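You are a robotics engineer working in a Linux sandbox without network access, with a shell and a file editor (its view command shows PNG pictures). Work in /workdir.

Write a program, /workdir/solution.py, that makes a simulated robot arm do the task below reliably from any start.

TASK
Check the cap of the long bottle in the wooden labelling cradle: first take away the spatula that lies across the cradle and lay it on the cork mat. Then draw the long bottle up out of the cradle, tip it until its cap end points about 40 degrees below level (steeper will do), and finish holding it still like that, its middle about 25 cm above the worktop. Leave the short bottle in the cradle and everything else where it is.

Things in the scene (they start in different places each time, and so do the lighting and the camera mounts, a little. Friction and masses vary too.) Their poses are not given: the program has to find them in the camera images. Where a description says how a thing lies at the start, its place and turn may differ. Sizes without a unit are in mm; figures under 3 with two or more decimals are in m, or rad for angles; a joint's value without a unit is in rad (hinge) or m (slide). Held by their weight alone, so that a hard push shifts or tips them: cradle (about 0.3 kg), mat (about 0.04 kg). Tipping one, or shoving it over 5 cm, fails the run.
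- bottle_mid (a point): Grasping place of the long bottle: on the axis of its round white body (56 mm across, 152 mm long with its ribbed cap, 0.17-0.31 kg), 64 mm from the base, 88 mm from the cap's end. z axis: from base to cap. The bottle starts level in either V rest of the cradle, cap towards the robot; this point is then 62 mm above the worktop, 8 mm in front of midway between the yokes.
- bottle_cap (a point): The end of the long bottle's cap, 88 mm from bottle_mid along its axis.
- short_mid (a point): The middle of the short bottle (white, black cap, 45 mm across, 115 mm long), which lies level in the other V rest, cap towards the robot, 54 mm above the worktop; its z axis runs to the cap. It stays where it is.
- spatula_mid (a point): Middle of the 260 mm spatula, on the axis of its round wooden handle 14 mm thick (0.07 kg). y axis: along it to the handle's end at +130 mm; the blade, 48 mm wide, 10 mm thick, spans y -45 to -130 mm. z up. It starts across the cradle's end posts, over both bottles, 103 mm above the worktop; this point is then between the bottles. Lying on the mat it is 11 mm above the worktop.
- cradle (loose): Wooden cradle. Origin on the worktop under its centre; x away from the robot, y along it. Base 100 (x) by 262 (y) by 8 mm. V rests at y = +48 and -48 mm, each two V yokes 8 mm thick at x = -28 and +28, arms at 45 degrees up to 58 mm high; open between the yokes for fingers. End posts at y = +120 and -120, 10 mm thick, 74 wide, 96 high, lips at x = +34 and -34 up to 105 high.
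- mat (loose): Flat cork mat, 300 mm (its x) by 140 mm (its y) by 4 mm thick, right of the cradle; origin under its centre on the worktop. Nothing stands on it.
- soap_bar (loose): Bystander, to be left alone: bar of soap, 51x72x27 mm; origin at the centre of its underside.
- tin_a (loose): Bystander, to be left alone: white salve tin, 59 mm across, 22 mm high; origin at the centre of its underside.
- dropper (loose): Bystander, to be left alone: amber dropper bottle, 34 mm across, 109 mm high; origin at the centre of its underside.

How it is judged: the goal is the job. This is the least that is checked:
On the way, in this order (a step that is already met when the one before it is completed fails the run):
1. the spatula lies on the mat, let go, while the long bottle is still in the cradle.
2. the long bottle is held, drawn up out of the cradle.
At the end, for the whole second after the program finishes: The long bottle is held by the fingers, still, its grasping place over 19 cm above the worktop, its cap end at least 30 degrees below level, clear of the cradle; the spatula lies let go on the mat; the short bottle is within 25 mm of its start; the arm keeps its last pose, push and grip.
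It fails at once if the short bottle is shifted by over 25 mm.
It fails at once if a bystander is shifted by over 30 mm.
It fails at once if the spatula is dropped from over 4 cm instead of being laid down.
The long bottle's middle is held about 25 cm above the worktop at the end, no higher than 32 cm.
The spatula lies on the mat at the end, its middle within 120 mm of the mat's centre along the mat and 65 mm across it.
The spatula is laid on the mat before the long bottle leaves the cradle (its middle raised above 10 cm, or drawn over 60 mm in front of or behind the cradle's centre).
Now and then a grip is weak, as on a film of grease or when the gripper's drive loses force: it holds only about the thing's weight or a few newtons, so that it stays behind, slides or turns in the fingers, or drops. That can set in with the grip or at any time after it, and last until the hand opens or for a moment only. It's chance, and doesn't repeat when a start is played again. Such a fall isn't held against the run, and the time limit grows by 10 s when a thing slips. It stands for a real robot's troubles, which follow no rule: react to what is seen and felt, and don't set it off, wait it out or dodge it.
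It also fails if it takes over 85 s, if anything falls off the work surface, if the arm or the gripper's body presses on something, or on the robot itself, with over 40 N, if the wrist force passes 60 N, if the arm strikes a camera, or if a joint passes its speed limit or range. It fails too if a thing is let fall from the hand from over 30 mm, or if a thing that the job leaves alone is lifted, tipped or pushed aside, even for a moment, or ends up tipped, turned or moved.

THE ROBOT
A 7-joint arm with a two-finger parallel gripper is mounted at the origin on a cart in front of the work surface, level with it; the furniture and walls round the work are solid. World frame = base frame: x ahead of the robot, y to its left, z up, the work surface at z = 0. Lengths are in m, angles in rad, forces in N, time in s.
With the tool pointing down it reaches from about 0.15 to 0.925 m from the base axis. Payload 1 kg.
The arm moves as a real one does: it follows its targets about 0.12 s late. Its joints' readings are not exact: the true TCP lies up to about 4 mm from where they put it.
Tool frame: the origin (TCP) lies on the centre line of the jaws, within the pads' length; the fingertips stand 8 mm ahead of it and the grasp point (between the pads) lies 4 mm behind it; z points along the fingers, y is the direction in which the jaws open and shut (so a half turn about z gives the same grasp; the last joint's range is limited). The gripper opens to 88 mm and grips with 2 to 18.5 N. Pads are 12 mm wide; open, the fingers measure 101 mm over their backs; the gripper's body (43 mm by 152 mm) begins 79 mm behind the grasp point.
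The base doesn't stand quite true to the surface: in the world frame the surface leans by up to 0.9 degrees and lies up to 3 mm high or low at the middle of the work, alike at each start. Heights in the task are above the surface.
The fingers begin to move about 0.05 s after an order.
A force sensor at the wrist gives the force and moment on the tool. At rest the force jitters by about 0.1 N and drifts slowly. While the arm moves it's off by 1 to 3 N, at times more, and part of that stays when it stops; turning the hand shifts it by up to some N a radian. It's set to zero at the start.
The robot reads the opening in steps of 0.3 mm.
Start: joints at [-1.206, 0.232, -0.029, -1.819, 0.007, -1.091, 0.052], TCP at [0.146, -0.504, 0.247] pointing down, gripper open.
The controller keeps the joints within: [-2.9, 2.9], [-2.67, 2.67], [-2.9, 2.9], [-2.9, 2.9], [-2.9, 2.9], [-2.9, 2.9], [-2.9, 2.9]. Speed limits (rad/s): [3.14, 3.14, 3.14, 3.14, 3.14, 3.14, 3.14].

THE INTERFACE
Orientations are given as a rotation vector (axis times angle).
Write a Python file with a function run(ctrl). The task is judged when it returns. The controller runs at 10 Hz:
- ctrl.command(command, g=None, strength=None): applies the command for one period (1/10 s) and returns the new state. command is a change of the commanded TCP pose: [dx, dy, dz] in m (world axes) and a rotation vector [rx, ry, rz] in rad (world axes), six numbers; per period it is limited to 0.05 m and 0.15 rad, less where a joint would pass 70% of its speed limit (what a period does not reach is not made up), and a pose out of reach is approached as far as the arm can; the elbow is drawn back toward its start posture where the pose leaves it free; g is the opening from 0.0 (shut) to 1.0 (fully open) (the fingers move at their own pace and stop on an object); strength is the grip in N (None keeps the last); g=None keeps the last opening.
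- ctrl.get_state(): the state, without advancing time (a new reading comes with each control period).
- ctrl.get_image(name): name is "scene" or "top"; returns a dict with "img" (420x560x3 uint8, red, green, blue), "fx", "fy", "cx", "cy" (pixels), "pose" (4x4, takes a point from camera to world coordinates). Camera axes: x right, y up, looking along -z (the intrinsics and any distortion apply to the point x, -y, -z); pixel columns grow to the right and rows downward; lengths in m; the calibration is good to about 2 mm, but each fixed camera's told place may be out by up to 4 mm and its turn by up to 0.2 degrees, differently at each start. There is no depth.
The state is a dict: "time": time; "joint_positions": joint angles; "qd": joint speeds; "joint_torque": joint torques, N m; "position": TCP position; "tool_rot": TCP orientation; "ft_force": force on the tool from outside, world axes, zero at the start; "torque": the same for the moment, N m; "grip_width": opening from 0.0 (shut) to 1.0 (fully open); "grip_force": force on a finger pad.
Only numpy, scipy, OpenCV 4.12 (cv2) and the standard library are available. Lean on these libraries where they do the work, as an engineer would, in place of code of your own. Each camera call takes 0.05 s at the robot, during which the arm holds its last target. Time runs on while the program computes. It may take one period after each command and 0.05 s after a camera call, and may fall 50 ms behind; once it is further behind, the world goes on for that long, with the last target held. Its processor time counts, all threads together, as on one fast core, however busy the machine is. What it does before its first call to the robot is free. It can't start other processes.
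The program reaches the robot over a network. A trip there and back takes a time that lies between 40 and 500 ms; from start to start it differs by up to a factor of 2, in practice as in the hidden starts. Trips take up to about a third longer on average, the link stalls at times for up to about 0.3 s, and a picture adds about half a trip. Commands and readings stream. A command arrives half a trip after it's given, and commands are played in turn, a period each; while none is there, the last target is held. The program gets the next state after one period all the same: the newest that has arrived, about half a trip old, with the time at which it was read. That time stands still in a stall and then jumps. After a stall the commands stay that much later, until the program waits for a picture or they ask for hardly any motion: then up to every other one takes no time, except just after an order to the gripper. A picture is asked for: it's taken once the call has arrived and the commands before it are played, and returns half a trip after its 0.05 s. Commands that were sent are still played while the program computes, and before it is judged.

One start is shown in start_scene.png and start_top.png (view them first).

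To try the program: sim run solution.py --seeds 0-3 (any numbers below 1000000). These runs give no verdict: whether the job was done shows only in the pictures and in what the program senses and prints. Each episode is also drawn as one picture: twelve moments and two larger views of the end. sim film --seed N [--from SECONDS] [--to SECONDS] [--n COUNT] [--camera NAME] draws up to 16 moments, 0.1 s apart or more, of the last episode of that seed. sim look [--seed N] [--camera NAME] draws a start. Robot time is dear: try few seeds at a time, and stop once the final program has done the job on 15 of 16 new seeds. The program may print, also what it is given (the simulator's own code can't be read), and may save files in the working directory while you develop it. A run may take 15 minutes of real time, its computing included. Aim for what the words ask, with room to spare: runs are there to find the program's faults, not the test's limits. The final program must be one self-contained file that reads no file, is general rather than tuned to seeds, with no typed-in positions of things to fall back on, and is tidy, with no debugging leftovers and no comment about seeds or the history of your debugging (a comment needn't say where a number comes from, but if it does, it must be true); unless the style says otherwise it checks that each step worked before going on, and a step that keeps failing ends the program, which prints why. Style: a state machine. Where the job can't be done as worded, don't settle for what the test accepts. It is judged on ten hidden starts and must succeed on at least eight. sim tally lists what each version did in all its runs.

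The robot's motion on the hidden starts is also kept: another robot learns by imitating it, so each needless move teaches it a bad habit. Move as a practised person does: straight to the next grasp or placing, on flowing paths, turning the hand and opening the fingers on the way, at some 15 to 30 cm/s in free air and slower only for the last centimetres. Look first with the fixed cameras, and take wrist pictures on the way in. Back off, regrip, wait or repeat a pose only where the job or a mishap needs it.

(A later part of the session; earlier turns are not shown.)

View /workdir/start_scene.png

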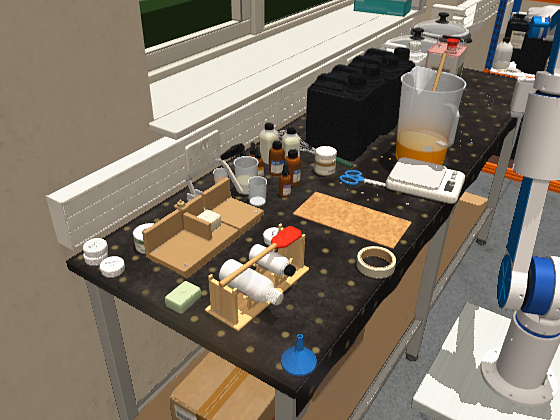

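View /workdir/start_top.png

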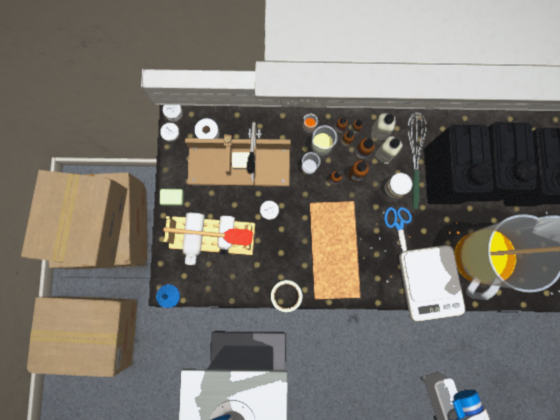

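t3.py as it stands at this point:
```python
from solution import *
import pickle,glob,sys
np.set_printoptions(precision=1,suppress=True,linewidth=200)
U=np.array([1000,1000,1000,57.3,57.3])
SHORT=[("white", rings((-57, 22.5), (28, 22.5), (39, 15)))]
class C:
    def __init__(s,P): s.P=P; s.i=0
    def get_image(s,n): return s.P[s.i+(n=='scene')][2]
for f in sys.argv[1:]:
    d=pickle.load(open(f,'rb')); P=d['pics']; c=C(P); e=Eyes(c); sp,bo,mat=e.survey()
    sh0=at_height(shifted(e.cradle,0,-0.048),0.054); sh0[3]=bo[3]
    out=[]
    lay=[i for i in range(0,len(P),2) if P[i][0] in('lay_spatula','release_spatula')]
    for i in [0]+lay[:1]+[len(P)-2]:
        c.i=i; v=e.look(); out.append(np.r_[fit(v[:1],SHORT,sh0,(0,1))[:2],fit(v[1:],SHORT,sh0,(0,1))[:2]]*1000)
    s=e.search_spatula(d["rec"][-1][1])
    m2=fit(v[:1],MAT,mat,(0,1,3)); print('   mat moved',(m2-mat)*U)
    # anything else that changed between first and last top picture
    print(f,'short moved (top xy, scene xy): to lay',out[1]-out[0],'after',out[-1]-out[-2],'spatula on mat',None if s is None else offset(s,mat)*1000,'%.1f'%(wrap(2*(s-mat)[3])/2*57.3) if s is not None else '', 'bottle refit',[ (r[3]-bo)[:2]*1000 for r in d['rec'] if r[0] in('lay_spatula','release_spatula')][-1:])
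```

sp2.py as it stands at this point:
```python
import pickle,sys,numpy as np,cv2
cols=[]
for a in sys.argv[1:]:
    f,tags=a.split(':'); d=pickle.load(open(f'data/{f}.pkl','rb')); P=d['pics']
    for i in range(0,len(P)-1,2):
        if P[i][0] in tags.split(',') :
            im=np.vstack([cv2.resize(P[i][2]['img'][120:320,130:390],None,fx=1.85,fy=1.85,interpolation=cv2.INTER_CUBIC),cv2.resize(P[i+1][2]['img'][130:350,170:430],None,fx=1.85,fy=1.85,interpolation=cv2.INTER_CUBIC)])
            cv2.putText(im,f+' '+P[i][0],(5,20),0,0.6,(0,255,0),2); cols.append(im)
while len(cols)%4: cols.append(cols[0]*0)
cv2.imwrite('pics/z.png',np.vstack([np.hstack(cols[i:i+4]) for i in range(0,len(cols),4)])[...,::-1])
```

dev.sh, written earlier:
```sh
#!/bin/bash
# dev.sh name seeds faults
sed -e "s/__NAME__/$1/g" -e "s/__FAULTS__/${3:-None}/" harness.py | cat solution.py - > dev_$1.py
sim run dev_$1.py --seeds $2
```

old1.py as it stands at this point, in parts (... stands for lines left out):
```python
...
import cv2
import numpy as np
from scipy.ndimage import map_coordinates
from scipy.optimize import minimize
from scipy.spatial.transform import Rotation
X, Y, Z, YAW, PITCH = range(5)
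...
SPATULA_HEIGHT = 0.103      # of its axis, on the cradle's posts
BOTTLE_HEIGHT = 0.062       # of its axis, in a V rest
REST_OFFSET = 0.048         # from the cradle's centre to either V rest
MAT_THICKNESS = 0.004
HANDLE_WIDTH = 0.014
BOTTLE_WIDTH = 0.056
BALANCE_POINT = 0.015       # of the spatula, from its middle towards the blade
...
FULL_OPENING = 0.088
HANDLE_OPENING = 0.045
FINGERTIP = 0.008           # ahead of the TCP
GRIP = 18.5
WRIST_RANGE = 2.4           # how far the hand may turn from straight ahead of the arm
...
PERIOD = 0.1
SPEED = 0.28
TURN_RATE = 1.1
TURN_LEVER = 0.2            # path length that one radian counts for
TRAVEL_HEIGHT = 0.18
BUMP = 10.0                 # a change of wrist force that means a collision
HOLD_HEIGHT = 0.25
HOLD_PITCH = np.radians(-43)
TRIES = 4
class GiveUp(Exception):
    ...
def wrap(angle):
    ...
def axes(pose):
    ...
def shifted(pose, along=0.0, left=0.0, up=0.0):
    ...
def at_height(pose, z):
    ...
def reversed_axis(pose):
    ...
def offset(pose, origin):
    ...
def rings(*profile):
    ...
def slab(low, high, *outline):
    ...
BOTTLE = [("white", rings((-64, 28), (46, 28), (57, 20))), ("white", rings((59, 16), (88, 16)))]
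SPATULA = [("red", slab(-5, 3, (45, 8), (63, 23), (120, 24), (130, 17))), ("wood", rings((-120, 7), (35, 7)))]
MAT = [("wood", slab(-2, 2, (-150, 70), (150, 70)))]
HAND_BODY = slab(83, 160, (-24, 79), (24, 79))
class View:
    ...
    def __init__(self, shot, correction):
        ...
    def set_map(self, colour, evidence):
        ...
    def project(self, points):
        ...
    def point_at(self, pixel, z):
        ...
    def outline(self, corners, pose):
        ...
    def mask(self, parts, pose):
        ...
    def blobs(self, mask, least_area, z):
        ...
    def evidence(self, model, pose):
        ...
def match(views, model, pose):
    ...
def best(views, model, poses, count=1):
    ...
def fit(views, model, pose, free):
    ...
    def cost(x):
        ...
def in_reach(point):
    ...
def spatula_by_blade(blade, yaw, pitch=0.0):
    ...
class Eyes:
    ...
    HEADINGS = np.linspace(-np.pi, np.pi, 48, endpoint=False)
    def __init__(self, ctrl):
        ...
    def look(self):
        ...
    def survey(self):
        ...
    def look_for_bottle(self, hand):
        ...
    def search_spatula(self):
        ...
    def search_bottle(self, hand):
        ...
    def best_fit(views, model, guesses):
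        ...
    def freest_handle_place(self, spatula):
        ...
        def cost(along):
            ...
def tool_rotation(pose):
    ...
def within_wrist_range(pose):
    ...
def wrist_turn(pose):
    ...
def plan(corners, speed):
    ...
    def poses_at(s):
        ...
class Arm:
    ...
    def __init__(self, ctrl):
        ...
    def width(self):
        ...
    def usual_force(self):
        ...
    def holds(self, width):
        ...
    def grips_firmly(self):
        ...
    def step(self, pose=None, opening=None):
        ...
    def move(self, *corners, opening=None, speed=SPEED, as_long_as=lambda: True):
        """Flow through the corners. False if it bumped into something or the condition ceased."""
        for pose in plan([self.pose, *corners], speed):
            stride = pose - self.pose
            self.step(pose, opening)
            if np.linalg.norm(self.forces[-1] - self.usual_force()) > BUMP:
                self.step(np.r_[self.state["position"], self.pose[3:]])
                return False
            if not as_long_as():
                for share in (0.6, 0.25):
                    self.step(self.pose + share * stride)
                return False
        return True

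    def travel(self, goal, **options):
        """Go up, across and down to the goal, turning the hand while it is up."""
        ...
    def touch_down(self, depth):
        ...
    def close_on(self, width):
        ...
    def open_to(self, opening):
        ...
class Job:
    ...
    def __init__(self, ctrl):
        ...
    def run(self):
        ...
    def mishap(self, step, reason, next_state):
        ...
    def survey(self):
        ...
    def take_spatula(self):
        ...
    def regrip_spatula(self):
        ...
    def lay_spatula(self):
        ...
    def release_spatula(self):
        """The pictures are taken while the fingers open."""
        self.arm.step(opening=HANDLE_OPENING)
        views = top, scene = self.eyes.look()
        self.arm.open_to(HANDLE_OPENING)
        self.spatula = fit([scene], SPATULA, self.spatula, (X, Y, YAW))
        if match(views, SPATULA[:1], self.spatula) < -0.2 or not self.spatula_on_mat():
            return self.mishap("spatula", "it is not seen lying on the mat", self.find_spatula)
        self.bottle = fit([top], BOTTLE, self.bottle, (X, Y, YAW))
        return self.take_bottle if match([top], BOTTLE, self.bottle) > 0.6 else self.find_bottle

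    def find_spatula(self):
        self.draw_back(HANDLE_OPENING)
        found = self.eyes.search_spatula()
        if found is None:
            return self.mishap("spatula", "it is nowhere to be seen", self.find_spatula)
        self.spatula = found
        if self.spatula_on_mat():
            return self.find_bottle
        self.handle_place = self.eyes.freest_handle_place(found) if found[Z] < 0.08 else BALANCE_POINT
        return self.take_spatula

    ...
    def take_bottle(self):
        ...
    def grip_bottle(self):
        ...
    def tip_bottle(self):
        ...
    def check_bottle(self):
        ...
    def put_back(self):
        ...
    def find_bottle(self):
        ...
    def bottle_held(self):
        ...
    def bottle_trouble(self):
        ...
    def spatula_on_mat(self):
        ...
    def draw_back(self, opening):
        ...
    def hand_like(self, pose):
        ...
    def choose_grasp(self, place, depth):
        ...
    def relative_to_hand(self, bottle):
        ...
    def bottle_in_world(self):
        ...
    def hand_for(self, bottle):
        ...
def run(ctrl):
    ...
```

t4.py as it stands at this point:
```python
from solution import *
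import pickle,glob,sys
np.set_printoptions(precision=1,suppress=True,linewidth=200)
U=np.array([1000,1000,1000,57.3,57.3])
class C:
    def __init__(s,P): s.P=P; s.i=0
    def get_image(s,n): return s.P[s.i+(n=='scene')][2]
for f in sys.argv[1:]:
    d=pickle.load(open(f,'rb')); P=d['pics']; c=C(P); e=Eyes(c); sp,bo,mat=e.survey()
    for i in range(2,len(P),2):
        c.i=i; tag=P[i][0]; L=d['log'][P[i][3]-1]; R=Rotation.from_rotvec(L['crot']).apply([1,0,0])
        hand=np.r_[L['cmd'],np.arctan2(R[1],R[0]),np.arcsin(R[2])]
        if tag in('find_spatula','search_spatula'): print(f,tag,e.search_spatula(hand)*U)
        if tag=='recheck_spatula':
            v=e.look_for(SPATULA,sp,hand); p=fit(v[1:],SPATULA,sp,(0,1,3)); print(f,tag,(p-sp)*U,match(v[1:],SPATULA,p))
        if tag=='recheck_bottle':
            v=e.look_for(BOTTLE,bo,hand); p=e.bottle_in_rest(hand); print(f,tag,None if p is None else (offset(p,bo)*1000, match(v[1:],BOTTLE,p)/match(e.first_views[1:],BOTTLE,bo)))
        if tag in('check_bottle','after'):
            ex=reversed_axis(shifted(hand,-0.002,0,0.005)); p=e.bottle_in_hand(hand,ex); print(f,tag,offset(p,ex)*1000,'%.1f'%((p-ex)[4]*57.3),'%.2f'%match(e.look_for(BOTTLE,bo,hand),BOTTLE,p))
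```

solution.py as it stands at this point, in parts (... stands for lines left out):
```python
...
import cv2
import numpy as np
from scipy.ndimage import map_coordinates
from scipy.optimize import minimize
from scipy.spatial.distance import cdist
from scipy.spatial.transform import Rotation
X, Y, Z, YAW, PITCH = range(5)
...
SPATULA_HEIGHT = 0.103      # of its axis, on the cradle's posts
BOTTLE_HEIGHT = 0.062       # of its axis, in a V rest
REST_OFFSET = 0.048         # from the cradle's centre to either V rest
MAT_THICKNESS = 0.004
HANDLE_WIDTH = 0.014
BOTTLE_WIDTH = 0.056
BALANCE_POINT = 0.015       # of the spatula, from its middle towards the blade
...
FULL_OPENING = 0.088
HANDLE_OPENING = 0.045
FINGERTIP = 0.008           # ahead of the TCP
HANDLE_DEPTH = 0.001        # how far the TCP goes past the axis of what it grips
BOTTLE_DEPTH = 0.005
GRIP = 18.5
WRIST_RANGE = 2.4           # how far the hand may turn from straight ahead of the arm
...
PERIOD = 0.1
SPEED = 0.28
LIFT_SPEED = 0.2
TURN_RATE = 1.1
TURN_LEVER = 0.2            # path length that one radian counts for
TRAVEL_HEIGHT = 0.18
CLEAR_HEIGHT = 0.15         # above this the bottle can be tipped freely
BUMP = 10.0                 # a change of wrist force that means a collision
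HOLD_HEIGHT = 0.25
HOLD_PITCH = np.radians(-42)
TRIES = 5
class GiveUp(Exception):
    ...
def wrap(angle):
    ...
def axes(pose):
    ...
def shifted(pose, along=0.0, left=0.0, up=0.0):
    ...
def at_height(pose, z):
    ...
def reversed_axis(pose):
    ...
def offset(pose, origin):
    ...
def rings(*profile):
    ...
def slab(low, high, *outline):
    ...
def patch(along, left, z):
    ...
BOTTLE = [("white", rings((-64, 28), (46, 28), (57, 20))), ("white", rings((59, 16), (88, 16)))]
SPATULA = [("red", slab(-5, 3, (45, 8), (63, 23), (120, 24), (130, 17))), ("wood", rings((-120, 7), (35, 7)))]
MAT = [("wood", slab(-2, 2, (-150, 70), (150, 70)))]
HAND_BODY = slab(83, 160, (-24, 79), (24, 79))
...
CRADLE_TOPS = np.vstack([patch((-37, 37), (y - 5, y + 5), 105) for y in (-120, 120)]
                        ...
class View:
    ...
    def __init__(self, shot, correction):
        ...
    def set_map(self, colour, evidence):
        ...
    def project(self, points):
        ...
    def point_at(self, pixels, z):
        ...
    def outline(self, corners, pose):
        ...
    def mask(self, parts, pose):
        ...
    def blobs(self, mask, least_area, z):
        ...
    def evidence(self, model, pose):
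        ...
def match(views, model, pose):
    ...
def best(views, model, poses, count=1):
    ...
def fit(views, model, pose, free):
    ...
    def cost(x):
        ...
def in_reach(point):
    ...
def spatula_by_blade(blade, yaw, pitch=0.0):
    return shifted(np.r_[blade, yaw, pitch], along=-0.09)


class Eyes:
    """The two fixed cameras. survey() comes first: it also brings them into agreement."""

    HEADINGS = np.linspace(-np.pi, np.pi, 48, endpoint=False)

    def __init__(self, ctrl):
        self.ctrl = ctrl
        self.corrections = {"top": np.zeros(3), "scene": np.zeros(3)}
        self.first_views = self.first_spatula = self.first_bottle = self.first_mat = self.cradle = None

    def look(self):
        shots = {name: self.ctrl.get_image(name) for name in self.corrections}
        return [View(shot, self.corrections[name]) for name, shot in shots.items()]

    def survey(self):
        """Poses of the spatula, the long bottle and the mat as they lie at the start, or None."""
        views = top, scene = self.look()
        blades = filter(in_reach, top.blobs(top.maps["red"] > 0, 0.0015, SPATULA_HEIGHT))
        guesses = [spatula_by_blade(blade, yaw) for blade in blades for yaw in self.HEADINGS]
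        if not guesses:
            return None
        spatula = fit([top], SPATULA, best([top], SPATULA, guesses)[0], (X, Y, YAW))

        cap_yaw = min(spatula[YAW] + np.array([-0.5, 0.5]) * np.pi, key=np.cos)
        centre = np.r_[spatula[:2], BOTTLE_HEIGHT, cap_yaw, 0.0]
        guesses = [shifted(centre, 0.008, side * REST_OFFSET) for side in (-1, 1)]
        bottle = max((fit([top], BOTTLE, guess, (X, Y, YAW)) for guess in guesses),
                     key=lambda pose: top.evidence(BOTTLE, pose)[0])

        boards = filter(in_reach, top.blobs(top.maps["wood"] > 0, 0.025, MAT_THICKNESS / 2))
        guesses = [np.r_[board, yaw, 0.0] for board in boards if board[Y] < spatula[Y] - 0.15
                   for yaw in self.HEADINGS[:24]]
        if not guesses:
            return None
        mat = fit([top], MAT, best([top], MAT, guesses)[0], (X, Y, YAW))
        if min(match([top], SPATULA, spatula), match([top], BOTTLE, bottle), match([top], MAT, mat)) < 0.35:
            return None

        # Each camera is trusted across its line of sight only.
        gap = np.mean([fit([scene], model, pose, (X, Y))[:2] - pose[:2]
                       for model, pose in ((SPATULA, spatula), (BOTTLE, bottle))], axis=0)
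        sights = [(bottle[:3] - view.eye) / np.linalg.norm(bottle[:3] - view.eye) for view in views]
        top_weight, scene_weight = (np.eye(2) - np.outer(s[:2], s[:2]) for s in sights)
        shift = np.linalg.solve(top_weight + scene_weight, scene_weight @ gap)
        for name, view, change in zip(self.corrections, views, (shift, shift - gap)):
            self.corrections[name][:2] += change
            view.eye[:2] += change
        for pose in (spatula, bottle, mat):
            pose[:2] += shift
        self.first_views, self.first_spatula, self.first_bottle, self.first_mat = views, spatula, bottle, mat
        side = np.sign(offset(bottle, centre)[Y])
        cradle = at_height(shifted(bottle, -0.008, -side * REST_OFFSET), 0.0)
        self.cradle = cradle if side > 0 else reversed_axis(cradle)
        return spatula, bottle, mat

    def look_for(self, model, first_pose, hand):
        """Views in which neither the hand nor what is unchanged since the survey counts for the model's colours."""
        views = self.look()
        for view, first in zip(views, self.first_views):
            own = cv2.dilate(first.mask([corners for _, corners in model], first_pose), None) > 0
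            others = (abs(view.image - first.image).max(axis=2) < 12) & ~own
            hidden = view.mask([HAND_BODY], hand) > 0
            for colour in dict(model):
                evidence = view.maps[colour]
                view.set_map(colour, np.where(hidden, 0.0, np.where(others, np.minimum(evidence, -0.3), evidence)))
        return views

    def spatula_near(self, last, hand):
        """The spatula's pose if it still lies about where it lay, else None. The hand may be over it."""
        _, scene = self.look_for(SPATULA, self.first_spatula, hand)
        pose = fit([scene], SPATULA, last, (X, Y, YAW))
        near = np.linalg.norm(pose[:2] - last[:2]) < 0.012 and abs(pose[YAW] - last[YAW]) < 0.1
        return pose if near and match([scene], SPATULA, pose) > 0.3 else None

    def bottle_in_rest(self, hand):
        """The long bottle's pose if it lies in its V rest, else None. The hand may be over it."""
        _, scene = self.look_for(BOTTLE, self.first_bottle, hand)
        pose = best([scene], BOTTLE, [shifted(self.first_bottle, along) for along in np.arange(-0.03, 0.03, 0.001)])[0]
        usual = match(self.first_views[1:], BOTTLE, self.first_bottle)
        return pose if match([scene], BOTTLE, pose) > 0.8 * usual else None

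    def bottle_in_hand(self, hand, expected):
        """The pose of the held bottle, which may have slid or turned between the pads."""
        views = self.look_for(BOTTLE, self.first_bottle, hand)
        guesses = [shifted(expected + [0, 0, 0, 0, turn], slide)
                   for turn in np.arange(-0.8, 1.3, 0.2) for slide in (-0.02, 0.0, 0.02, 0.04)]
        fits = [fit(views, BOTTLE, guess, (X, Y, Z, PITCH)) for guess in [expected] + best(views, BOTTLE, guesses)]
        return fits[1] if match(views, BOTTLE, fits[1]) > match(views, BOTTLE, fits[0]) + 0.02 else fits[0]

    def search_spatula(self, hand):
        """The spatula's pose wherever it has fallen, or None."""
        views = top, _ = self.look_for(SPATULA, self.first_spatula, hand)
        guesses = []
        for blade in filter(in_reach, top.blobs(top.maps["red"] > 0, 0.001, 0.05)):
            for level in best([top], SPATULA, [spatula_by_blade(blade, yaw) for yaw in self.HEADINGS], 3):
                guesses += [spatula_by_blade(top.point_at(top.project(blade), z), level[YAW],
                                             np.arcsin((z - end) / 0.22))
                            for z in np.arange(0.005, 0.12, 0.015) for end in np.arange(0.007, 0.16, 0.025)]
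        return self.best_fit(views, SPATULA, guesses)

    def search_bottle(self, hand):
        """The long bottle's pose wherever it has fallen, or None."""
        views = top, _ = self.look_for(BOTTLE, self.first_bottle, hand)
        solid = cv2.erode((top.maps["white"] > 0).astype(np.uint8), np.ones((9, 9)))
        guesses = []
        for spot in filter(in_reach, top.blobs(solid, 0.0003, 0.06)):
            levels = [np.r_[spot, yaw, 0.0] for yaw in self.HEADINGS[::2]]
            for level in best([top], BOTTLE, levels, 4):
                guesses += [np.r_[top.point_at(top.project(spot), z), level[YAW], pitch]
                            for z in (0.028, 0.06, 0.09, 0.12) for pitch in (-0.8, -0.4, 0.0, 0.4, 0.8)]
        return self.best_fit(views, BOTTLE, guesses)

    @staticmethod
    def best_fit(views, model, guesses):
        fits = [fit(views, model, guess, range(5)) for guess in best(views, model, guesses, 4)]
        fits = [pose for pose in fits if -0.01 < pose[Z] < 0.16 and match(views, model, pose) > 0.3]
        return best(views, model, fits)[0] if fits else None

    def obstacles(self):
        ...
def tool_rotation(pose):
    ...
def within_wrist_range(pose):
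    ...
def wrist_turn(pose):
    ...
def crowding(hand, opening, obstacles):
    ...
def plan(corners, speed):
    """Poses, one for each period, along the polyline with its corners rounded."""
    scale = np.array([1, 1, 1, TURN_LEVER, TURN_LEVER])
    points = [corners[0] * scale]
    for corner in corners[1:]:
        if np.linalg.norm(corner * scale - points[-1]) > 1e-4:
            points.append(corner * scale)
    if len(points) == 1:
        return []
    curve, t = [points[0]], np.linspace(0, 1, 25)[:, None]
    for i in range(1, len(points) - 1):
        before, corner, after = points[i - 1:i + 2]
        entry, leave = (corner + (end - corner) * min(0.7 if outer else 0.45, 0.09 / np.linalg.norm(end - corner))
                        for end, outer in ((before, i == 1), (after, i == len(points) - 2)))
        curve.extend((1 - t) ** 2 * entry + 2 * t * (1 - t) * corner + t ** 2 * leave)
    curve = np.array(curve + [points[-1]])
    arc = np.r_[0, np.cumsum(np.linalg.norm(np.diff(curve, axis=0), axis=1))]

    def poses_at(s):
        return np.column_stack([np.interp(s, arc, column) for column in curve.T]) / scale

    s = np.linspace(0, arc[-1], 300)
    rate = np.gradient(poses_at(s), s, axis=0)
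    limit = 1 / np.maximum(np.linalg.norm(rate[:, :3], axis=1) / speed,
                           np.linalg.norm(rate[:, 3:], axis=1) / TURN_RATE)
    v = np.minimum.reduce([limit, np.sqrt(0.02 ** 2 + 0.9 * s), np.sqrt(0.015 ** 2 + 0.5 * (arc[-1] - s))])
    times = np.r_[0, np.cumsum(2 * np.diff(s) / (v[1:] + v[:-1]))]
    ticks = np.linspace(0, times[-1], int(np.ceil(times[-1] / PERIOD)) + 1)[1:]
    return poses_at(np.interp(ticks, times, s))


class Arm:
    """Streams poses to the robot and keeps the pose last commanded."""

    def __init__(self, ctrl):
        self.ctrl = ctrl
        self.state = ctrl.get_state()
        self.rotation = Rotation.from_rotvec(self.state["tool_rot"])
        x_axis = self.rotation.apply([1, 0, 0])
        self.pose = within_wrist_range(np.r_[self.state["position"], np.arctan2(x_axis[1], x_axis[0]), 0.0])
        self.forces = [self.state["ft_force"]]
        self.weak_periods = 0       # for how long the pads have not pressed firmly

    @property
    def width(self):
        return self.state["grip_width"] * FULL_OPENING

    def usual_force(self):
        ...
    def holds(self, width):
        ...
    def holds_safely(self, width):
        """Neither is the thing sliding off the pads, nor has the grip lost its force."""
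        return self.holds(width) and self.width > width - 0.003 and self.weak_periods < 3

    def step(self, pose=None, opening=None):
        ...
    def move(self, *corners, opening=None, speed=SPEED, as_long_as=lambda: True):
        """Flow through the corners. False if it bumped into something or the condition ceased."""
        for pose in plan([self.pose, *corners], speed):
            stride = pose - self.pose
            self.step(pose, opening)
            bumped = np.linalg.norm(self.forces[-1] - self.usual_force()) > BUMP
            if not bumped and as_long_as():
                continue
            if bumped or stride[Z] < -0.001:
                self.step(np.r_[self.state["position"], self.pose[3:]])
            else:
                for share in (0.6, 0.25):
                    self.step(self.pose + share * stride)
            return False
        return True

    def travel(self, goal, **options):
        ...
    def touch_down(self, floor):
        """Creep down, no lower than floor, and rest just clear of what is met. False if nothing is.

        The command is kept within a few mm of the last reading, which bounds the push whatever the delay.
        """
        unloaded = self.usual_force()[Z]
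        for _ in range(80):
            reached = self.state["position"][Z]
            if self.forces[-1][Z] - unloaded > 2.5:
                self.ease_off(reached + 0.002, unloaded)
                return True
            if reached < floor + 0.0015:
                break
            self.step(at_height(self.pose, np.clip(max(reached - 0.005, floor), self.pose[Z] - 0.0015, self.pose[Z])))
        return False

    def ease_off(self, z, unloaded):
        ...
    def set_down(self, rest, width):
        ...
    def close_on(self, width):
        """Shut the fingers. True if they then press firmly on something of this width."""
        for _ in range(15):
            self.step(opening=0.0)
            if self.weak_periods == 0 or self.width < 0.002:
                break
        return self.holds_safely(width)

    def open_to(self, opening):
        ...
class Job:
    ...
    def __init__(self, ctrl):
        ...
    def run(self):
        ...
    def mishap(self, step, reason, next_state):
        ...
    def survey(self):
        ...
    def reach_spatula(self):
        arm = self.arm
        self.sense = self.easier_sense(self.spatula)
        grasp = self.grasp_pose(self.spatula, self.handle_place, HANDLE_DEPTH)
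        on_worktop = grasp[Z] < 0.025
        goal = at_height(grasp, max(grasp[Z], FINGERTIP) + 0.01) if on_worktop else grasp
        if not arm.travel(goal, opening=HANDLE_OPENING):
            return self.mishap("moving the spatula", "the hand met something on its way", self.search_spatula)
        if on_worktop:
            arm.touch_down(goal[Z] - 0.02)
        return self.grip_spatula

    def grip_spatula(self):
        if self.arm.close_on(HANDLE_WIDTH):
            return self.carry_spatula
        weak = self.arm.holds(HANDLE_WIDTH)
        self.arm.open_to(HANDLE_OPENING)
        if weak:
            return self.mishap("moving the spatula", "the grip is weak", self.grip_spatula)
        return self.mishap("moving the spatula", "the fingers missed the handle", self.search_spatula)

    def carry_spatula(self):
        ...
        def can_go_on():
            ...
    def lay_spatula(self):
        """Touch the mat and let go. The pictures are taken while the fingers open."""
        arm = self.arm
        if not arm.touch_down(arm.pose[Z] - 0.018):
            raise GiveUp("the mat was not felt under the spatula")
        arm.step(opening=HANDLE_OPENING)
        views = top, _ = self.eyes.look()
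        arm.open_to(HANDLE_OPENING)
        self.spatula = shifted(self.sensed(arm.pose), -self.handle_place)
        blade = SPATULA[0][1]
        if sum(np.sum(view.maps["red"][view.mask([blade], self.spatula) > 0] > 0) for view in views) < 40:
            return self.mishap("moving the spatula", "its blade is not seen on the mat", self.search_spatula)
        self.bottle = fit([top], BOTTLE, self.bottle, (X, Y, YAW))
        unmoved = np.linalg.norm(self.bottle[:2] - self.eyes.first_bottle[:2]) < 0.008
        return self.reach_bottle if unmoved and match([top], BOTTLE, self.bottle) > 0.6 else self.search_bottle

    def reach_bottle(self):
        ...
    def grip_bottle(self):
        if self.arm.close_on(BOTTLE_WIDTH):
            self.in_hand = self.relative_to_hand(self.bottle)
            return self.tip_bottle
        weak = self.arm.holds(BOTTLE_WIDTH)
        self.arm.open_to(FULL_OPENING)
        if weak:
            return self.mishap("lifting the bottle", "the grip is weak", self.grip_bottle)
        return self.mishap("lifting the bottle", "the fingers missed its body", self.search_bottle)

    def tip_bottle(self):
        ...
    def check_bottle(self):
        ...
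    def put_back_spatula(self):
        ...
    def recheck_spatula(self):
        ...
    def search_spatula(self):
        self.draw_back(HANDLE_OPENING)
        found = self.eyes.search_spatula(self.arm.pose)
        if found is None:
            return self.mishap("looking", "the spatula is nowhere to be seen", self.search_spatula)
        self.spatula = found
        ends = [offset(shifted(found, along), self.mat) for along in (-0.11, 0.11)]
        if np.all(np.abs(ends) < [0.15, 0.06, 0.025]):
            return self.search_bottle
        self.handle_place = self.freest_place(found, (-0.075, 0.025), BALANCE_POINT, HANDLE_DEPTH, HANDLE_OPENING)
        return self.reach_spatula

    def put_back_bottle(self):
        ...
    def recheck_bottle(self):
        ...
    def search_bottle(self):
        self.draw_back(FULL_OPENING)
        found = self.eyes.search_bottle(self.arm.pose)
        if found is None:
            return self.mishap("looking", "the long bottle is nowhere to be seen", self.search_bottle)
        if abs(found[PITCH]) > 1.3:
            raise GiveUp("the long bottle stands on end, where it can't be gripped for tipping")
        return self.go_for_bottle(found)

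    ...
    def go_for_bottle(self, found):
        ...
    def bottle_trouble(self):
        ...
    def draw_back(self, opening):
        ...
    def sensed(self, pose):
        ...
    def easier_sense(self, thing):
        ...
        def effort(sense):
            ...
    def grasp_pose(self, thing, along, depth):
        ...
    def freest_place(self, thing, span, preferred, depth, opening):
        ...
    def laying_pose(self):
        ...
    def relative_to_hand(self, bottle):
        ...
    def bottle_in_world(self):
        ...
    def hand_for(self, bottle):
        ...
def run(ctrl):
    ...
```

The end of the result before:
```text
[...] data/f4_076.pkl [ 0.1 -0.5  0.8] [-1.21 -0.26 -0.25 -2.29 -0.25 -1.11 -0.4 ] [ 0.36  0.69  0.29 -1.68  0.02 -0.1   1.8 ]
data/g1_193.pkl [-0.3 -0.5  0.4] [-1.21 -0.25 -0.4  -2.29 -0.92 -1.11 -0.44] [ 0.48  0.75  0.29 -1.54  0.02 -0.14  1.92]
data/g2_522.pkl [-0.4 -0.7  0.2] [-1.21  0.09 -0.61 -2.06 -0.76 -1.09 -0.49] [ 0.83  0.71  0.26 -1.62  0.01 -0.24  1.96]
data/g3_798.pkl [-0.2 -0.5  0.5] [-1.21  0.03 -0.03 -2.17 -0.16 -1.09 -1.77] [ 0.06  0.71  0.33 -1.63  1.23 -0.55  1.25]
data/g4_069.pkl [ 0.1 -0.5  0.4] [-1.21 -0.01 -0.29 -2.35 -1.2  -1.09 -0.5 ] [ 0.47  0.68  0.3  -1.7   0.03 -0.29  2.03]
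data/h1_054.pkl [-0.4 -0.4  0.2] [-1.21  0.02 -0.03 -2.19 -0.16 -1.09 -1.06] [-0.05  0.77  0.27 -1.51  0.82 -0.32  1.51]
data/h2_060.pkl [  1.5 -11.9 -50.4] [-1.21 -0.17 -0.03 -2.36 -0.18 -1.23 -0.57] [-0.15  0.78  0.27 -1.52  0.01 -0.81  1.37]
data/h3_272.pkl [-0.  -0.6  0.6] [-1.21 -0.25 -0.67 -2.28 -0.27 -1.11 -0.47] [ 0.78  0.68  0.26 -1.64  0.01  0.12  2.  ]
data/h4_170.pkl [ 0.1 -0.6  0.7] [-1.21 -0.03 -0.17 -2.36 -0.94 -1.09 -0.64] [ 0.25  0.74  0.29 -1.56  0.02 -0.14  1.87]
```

```bash
cd /workdir; python3 - <<'E'
s=open('solution.py').read()
def rep(a,b):
    global s
    assert s.count(a)==1,(s.count(a),a)
    s=s.replace(a,b)
def between(a,b,new):
    global s
    i=s.index(a); j=s.index(b,i); s=s[:i]+new+s[j:]
between("        self.state = ctrl.get_state()\n        self.rotation","        self.forces = [",'''        self.state = ctrl.get_state()
        self.pose, self.rotation = self.reading()
''')
rep('''    @property
    def width(self):''','''    def reading(self):
        """The pose and the rotation as the joints give them."""
        rotation = Rotation.from_rotvec(self.state["tool_rot"])
        x, y, z = rotation.apply([1, 0, 0])
        return within_wrist_range(np.r_[self.state["position"], np.arctan2(y, x), np.arcsin(z)]), rotation

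    def resync(self):
        """With the arm at rest: if it has not got to where it was sent, go on from where it is."""
        self.state = self.ctrl.get_state()
        pose, rotation = self.reading()
        if np.any(abs(pose - self.pose) > [0.004, 0.004, 0.004, 0.03, 0.03]):
            self.pose, self.rotation = pose, rotation

    @property
    def width(self):''')
between("            bumped = np.linalg.norm(","        return True\n\n    def travel",'''            if np.linalg.norm(self.forces[-1] - self.usual_force()) > BUMP:
                back = np.r_[self.state["position"], pose[3:]]
                for retreat in np.linspace(pose, back, 2 + int(np.linalg.norm(back - pose) / 0.03))[1:]:
                    self.step(retreat)
                return False
            if not as_long_as():
                if stride[Z] > -0.001:      # brake gently, unless on the way down
                    for share in (0.6, 0.25):
                        self.step(self.pose + share * stride)
                return False
''')
rep('''        found = self.eyes.search_spatula(self.arm.pose)
''','''        found = self.eyes.search_spatula(self.arm.pose)
        self.arm.resync()
''')
rep('''        found = self.eyes.search_bottle(self.arm.pose)
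''','''        found = self.eyes.search_bottle(self.arm.pose)
        self.arm.resync()
''')
rep("self.width > width - 0.003 and","self.width > width - 0.0035 and")
rep("        return self.holds_safely(width)\n","        return self.holds_safely(width) and self.width > width - 0.0025\n")
rep("weak = self.arm.holds(HANDLE_WIDTH)\n","weak = self.arm.holds(HANDLE_WIDTH) and self.arm.weak_periods > 0\n")
rep("weak = self.arm.holds(BOTTLE_WIDTH)\n","weak = self.arm.holds(BOTTLE_WIDTH) and self.arm.weak_periods > 0\n")
rep("others = (abs(view.image - first.image).max(axis=2) < 12) & ~own","others = (abs(cv2.GaussianBlur(view.image - first.image, (0, 0), 1)).max(axis=2) < 10) & ~own")
between("    def search_spatula(self, hand)","    def search_bottle(self, hand)",'''    def search_spatula(self, hand):
        """The spatula's pose wherever it has fallen, or None."""
        views = top, _ = self.look_for(SPATULA, self.first_spatula, hand)
        for view in views:      # wood counts for the handle only where it is thin
            broad = cv2.morphologyEx(view.maps["wood"], cv2.MORPH_OPEN, np.ones((11, 11)))
            view.set_map("wood", np.maximum(view.maps["wood"], -0.3) - np.maximum(broad + 0.3, 0))
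        flat, leaning = [], []
        for blade in filter(in_reach, top.blobs(top.maps["red"] > 0, 0.001, 0.05)):
            pixel = top.project(blade)
            flat += [spatula_by_blade(top.point_at(pixel, HANDLE_WIDTH / 2), yaw) for yaw in self.HEADINGS]
            for level in best([top], SPATULA, [spatula_by_blade(blade, yaw) for yaw in self.HEADINGS], 3):
                leaning += [spatula_by_blade(top.point_at(pixel, z), level[YAW], np.arcsin((z - end) / 0.22))
                            for z in np.arange(0.005, 0.12, 0.015) for end in np.arange(0.007, 0.16, 0.025)]
        flat = self.best_fit(views, SPATULA, flat, (X, Y, Z, YAW))
        leaning = self.best_fit(views, SPATULA, leaning, range(5))
        lies_flat = flat is not None and (leaning is None
                                          or match(views, SPATULA, flat) > match(views, SPATULA, leaning) - 0.04)
        return flat if lies_flat else leaning

''')
rep("return self.best_fit(views, BOTTLE, guesses)","return self.best_fit(views, BOTTLE, guesses, range(5))")
rep('''    def best_fit(views, model, guesses):
        fits = [fit(views, model, guess, range(5)) for guess in best(views, model, guesses, 4)]
        fits = [pose for pose in fits if -0.01 < pose[Z] < 0.16 and match(views, model, pose) > 0.3]''','''    def best_fit(views, model, guesses, free):
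        fits = [fit(views, model, guess, free) for guess in best(views, model, guesses, 3)]
        fits = [pose for pose in fits if -0.015 < pose[Z] < 0.16 and match(views, model, pose) > 0.2]''')
open('solution.py','w').write(s)
E
cat > t6.py <<'E'
from t4 import *
import solution,time
E
sed -i 's/^for f in sys.argv\[1:\]:/for f in (sys.argv[1:] if __name__=="__main__" else []):/' t4.py
cat >> t6.py <<'E'
ob=Eyes.best_fit
def bf(v,m,g,f):
    p=ob(v,m,g,f); print('      ',None if p is None else (p*U,'%.2f'%match(v,m,p))); return p
Eyes.best_fit=staticmethod(bf)
for f in sys.argv[1:]:
    d=pickle.load(open(f,'rb')); P=d['pics']; c=C(P); e=Eyes(c); sp,bo,mat=e.survey()
    for i in range(2,len(P),2):
        c.i=i; tag=P[i][0]; L=d['log'][P[i][3]-1]; R=Rotation.from_rotvec(L['crot']).apply([1,0,0])
        hand=np.r_[L['position'],np.arctan2(R[1],R[0]),np.arcsin(R[2])]
        if tag in('find_spatula','search_spatula') or (tag=='after' and 'h' in f): t=time.time();print(f,tag,e.search_spatula(hand)*U,'%.1f'%(time.time()-t))
        if tag in('find_bottle','search_bottle'): print(f,tag,e.search_bottle(hand)*U)
E
python3 t6.py data/f[124]*.pkl data/g1*.pkl data/h[134]*.pkl; python3 t6.py data/h2*.pkl 2>&1 | head -3;  python3 t4.py data/h[14]*.pkl data/g[24]*.pkl
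```

```text
       (array([524.4,  21. , 101.5, -84.2,   0. ]), '0.75')
       (array([524. ,  22.3, 102.6, -83.9,  -0.5]), '0.75')
data/f1_612.pkl find_spatula [524.4  21.  101.5 -84.2   0. ] 0.9
       None
       (array([ 518. , -142. ,   62.5, -104.6,  -29.2]), '0.59')
data/f2_402.pkl find_spatula [ 518.  -142.    62.5 -104.6  -29.2] 0.6
       (array([587.6,  76. , 103.9, -87.1,   0. ]), '0.74')
       (array([588.4,  76.3, 103.6, -86.6,  -0.9]), '0.75')
data/f4_076.pkl find_spatula [587.6  76.  103.9 -87.1   0. ] 0.8
       (array([ 532.8, -308.6,    6. ,   -4.8,    0. ]), '0.65')
       (array([ 532.1, -309.6,    5.1,   -3.9,    1.8]), '0.66')
data/f4_076.pkl find_spatula [ 532.8 -308.6    6.    -4.8    0. ] 0.7
       (array([ 587.7,   31.9,   62.7, -177.5,    1.1]), '0.87')
data/f4_076.pkl find_bottle [ 587.7   31.9   62.7 -177.5    1.1]
       (array([ 588.7,   29.6,   62.8, -177.4,    1.1]), '0.86')
data/f4_076.pkl find_bottle [ 588.7   29.6   62.8 -177.4    1.1]
       None
       (array([551.7,  43.2, 102.7, -96.6,  -0.6]), '0.72')
data/g1_193.pkl search_spatula [551.7  43.2 102.7 -96.6  -0.6] 0.8
       (array([ 594.9, -343.1,    8.4,   10.9,    0. ]), '0.50')
       (array([ 595.6, -342.7,    9.4,   10.4,   -1.5]), '0.51')
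data/h1_054.pkl after [ 594.9 -343.1    8.4   10.9    0. ] 0.7
       (array([ 676.1,   66.6,   58.9, -182.5,   -6.3]), '0.83')
data/h3_272.pkl search_bottle [ 676.1   66.6   58.9 -182.5   -6.3]
       (array([ 526.1, -322.7,    4.5,    0.5,    0. ]), '0.62')
       (array([ 525.5, -323. ,    3.2,    1.2,    2.2]), '0.63')
data/h3_272.pkl after [ 526.1 -322.7    4.5    0.5    0. ] 0.8
       (array([ 566.9, -351.7,    7.2,    9.1,    0. ]), '0.34')
       (array([ 565.3, -351.5,   11.2,   11.1,    6.2]), '0.36')
data/h4_170.pkl after [ 566.9 -351.7    7.2    9.1    0. ] 0.8
       (array([ 588.4, -247.5,    9.5,  -18.5,    0. ]), '0.51')
       (array([ 593.4, -246.2,   50.6,  -19.3,  -19.1]), '0.48')
data/h2_060.pkl search_spatula [ 588.4 -247.5    9.5  -18.5    0. ] 0.8
data/h1_054.pkl recheck_spatula [-5.   1.6  0.   0.5  0. ] 0.5863389771378094
data/h1_054.pkl check_bottle [-3.4  0.6  2.3] -1.4 0.68
data/h1_054.pkl check_bottle [-1.4  0.6  1.2] -1.1 0.68
data/h1_054.pkl after [-2.1  0.4  1.6] -1.4 0.68
data/h4_170.pkl recheck_bottle (array([1., 0., 0.]), np.float64(1.0151730869906246))
data/h4_170.pkl check_bottle [-1.9 -0.3 -1.4] -1.7 0.65
data/h4_170.pkl check_bottle [-1.6 -0.7 -1.5] -1.5 0.65
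data/h4_170.pkl after [-1.2 -0.8 -1.6] -1.5 0.66
data/g2_522.pkl recheck_bottle (array([-1.,  0.,  0.]), np.float64(1.0641323797307485))
data/g2_522.pkl check_bottle [-1.4  3.9  1.3] 0.2 0.52
data/g2_522.pkl check_bottle [-0.4  4.3  0.2] 0.6 0.51
data/g2_522.pkl after [-0.9  4.3  0.7] 0.3 0.51
data/g4_069.pkl check_bottle [-14.4  26.2  35. ] 81.1 0.16
data/g4_069.pkl recheck_bottle (array([-4., -0.,  0.]), np.float64(0.9434727802931022))
data/g4_069.pkl check_bottle [-5.2  1.6  2.2] 0.2 0.55
data/g4_069.pkl check_bottle [-3.9  1.8  0.5] 0.2 0.56
data/g4_069.pkl after [-4.1  2.   0.6] 0.1 0.56
```

```bash
cd /workdir; (./dev.sh i1 20 "('carry_spatula',1,'weak',99)" > o1 & ./dev.sh i2 17 "('carry_spatula',14,'open',3)" > o2 & ./dev.sh i3 21 "('tip_bottle',8,'away',3,(-0.03,-0.0,-0.04))" > o3 & ./dev.sh i4 22 "('carry_spatula',11,'open',3)" > o4 & wait); cat o1 o2 o3 o4; python3 t3.py data/i*.pkl; python3 sp2.py $(ls data/i2*|sed 's/data.//;s/.pkl//'):search_spatula,after $(ls data/i3*|sed 's/data.//;s/.pkl//'):recheck_bottle,search_bottle,after $(ls data/i4*|sed 's/data.//;s/.pkl//'):survey,search_spatula,after
```

View /workdir/pics/z.png

```text
seed 20: ran (21.6 s, 0.12 s of it while the program computed)
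  peaks (forces smoothed over 0.04 s; joint_speed as a share of its limit): {'wrist_N': 11.0, 'joint_speed': 0.45}
  printed:
    INJECT ('carry_spatula', 1, 'weak', 99)
    5.0 s, moving the spatula: it slipped from the fingers
    spatula [517.8 -26.5 103.  -90.1   0. ] 0.015
    touch z 9.0
    Done: the long bottle is held 25 cm up, its cap 43 degrees below level.
    216 survey@0.0 reach_spatula@0.0 grip_spatula@3.8 carry_spatula@4.3 recheck_spatula@5.0 reach_spatula@5.7 grip_spatula@6.5 carry_spatula@7.0 lay_spatula@9.9 reach_bottle@12.4 grip_bottle@15.4 tip_bottle@15.9 check_bottle@17.7
seed 20 drawn, picture: /workdir/pics/film_31_20.png
1 run
seed 17: ran (31.79 s, 0.42 s of it while the program computed)
  peaks (forces smoothed over 0.04 s; joint_speed as a share of its limit): {'wrist_N': 13.96, 'joint_speed': 0.43}
  printed:
    INJECT ('carry_spatula', 14, 'open', 3)
    6.6 s, moving the spatula: it slipped from the fingers
    spatula [559.5 -44.7 103.  -75.7   0. ] 0.015
    spatula [ 588.2 -247.4    9.3  -18.4    0. ] -0.004999999999999935
    touch z 9.6
    Done: the long bottle is held 26 cm up, its cap 48 degrees below level.
    060 survey@0.0 reach_spatula@0.0 grip_spatula@3.8 carry_spatula@4.5 recheck_spatula@6.6 search_spatula@7.7 reach_spatula@11.4 grip_spatula@16.7 carry_spatula@17.3 lay_spatula@19.6 reach_bottle@22.5 grip_bottle@25.1 tip_bottle@25.7 check_bottle@27.5
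seed 17 drawn, picture: /workdir/pics/film_32_17.png
1 run
seed 21: ran (30.1 s, 0.32 s of it while the program computed)
  peaks (forces smoothed over 0.04 s; joint_speed as a share of its limit): {'wrist_N': 8.03, 'joint_speed': 0.48}
  printed:
    touch z 9.6
    INJECT ('tip_bottle', 8, 'away', 3, (-0.03, -0.0, -0.04))
    18.3 s, lifting the bottle: it slipped from the fingers
    bottle [ 558.7  -12.1   62.  -185.     0. ] -0.0020
    bottle [483.3  -1.5  43.8 171.1 -20.3] 0.0000
    Done: the long bottle is held 25 cm up, its cap 45 degrees below level.
    330 survey@0.0 reach_spatula@0.0 grip_spatula@4.0 carry_spatula@4.5 lay_spatula@7.8 reach_bottle@10.2 grip_bottle@13.0 tip_bottle@13.5 recheck_bottle@18.3 search_bottle@19.1 reach_bottle@21.9 grip_bottle@23.9 tip_bottle@24.4 check_bottle@26.1
seed 21 drawn, picture: /workdir/pics/film_30_21.png
1 run
seed 22: ran (37.39 s, 1.44 s of it while the program computed)
  peaks (forces smoothed over 0.04 s; joint_speed as a share of its limit): {'wrist_N': 1.19, 'joint_speed': 0.45}
  printed:
    INJECT ('carry_spatula', 11, 'open', 3)
    6.3 s, moving the spatula: it slipped from the fingers
    spatula [525.7 -52.3 103.  -85.4   0. ] 0.015
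    spatula [ 529.4 -216.8   73.7  -21.9  -32.5] 0.01250000000000008
    14.3 s, moving the spatula: the fingers missed the handle
    spatula [ 529.4 -216.8   74.2  -21.9  -32.6] 0.01250000000000008
    21.3 s, moving the spatula: the fingers missed the handle
    spatula [ 530.5 -217.1   77.4  -22.1  -34.3] 0.007500000000000076
    28.1 s, moving the spatula: the fingers missed the handle
    spatula [ 529.2 -216.6   75.1  -22.   -32.9] 0.01250000000000008
    35.2 s, moving the spatula: the fingers missed the handle
    Stopped moving the spatula failed 5 times, last because the fingers missed the handle
    349 survey@0.0 reach_spatula@0.0 grip_spatula@3.8 carry_spatula@4.4 recheck_spatula@6.3 search_spatula@7.4 reach_spatula@10.9 grip_spatula@13.2 search_spatula@14.3 reach_spatula@17.8 grip_spatula@20.1 search_spatula@21.3 reach_spatula@24.7 grip_spatula@27.0 search_spatula@28.1 reach_spatula@31.6 grip_spatula@33.9
seed 22 drawn, picture: /workdir/pics/film_33_22.png
1 run
   mat moved [ 0.4 -0.5  0.   0.4  0. ]
data/i1_216.pkl short moved (top xy, scene xy): to lay [-0.1 -1.7 -0.4 -0.3] after [ 0.9 -6.9  0.8 -6.6] spatula on mat [11.3  6.   5.2] 1.4 bottle refit [array([-0.3,  0.3])]
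   mat moved [ 0.2  0.3  0.  -0.1  0. ]
data/i2_060.pkl short moved (top xy, scene xy): to lay [-0.3  0.   0.1 -0.2] after [-1.2  0.6  0.2  0.8] spatula on mat [-2.2 -5.7  4.3] -2.1 bottle refit [array([ 0.2, -0.5])]
   mat moved [ 0.4 -0.4  0.  -0.1  0. ]
data/i3_330.pkl short moved (top xy, scene xy): to lay [ 0.5  0.   0.3 -0.1] after [0.2 1.3 0.4 1.1] spatula on mat [ 2.7 -5.4  5.6] -2.0 bottle refit [array([-0.4, -0.4])]
   mat moved [-1.5 -1.9  0.  -1.3  0. ]
data/i4_349.pkl short moved (top xy, scene xy): to lay [-0.2 -0.9 -0.1 -0.1] after [-0.2 -0.9 -0.1 -0.1] spatula on mat None  bottle refit []
```

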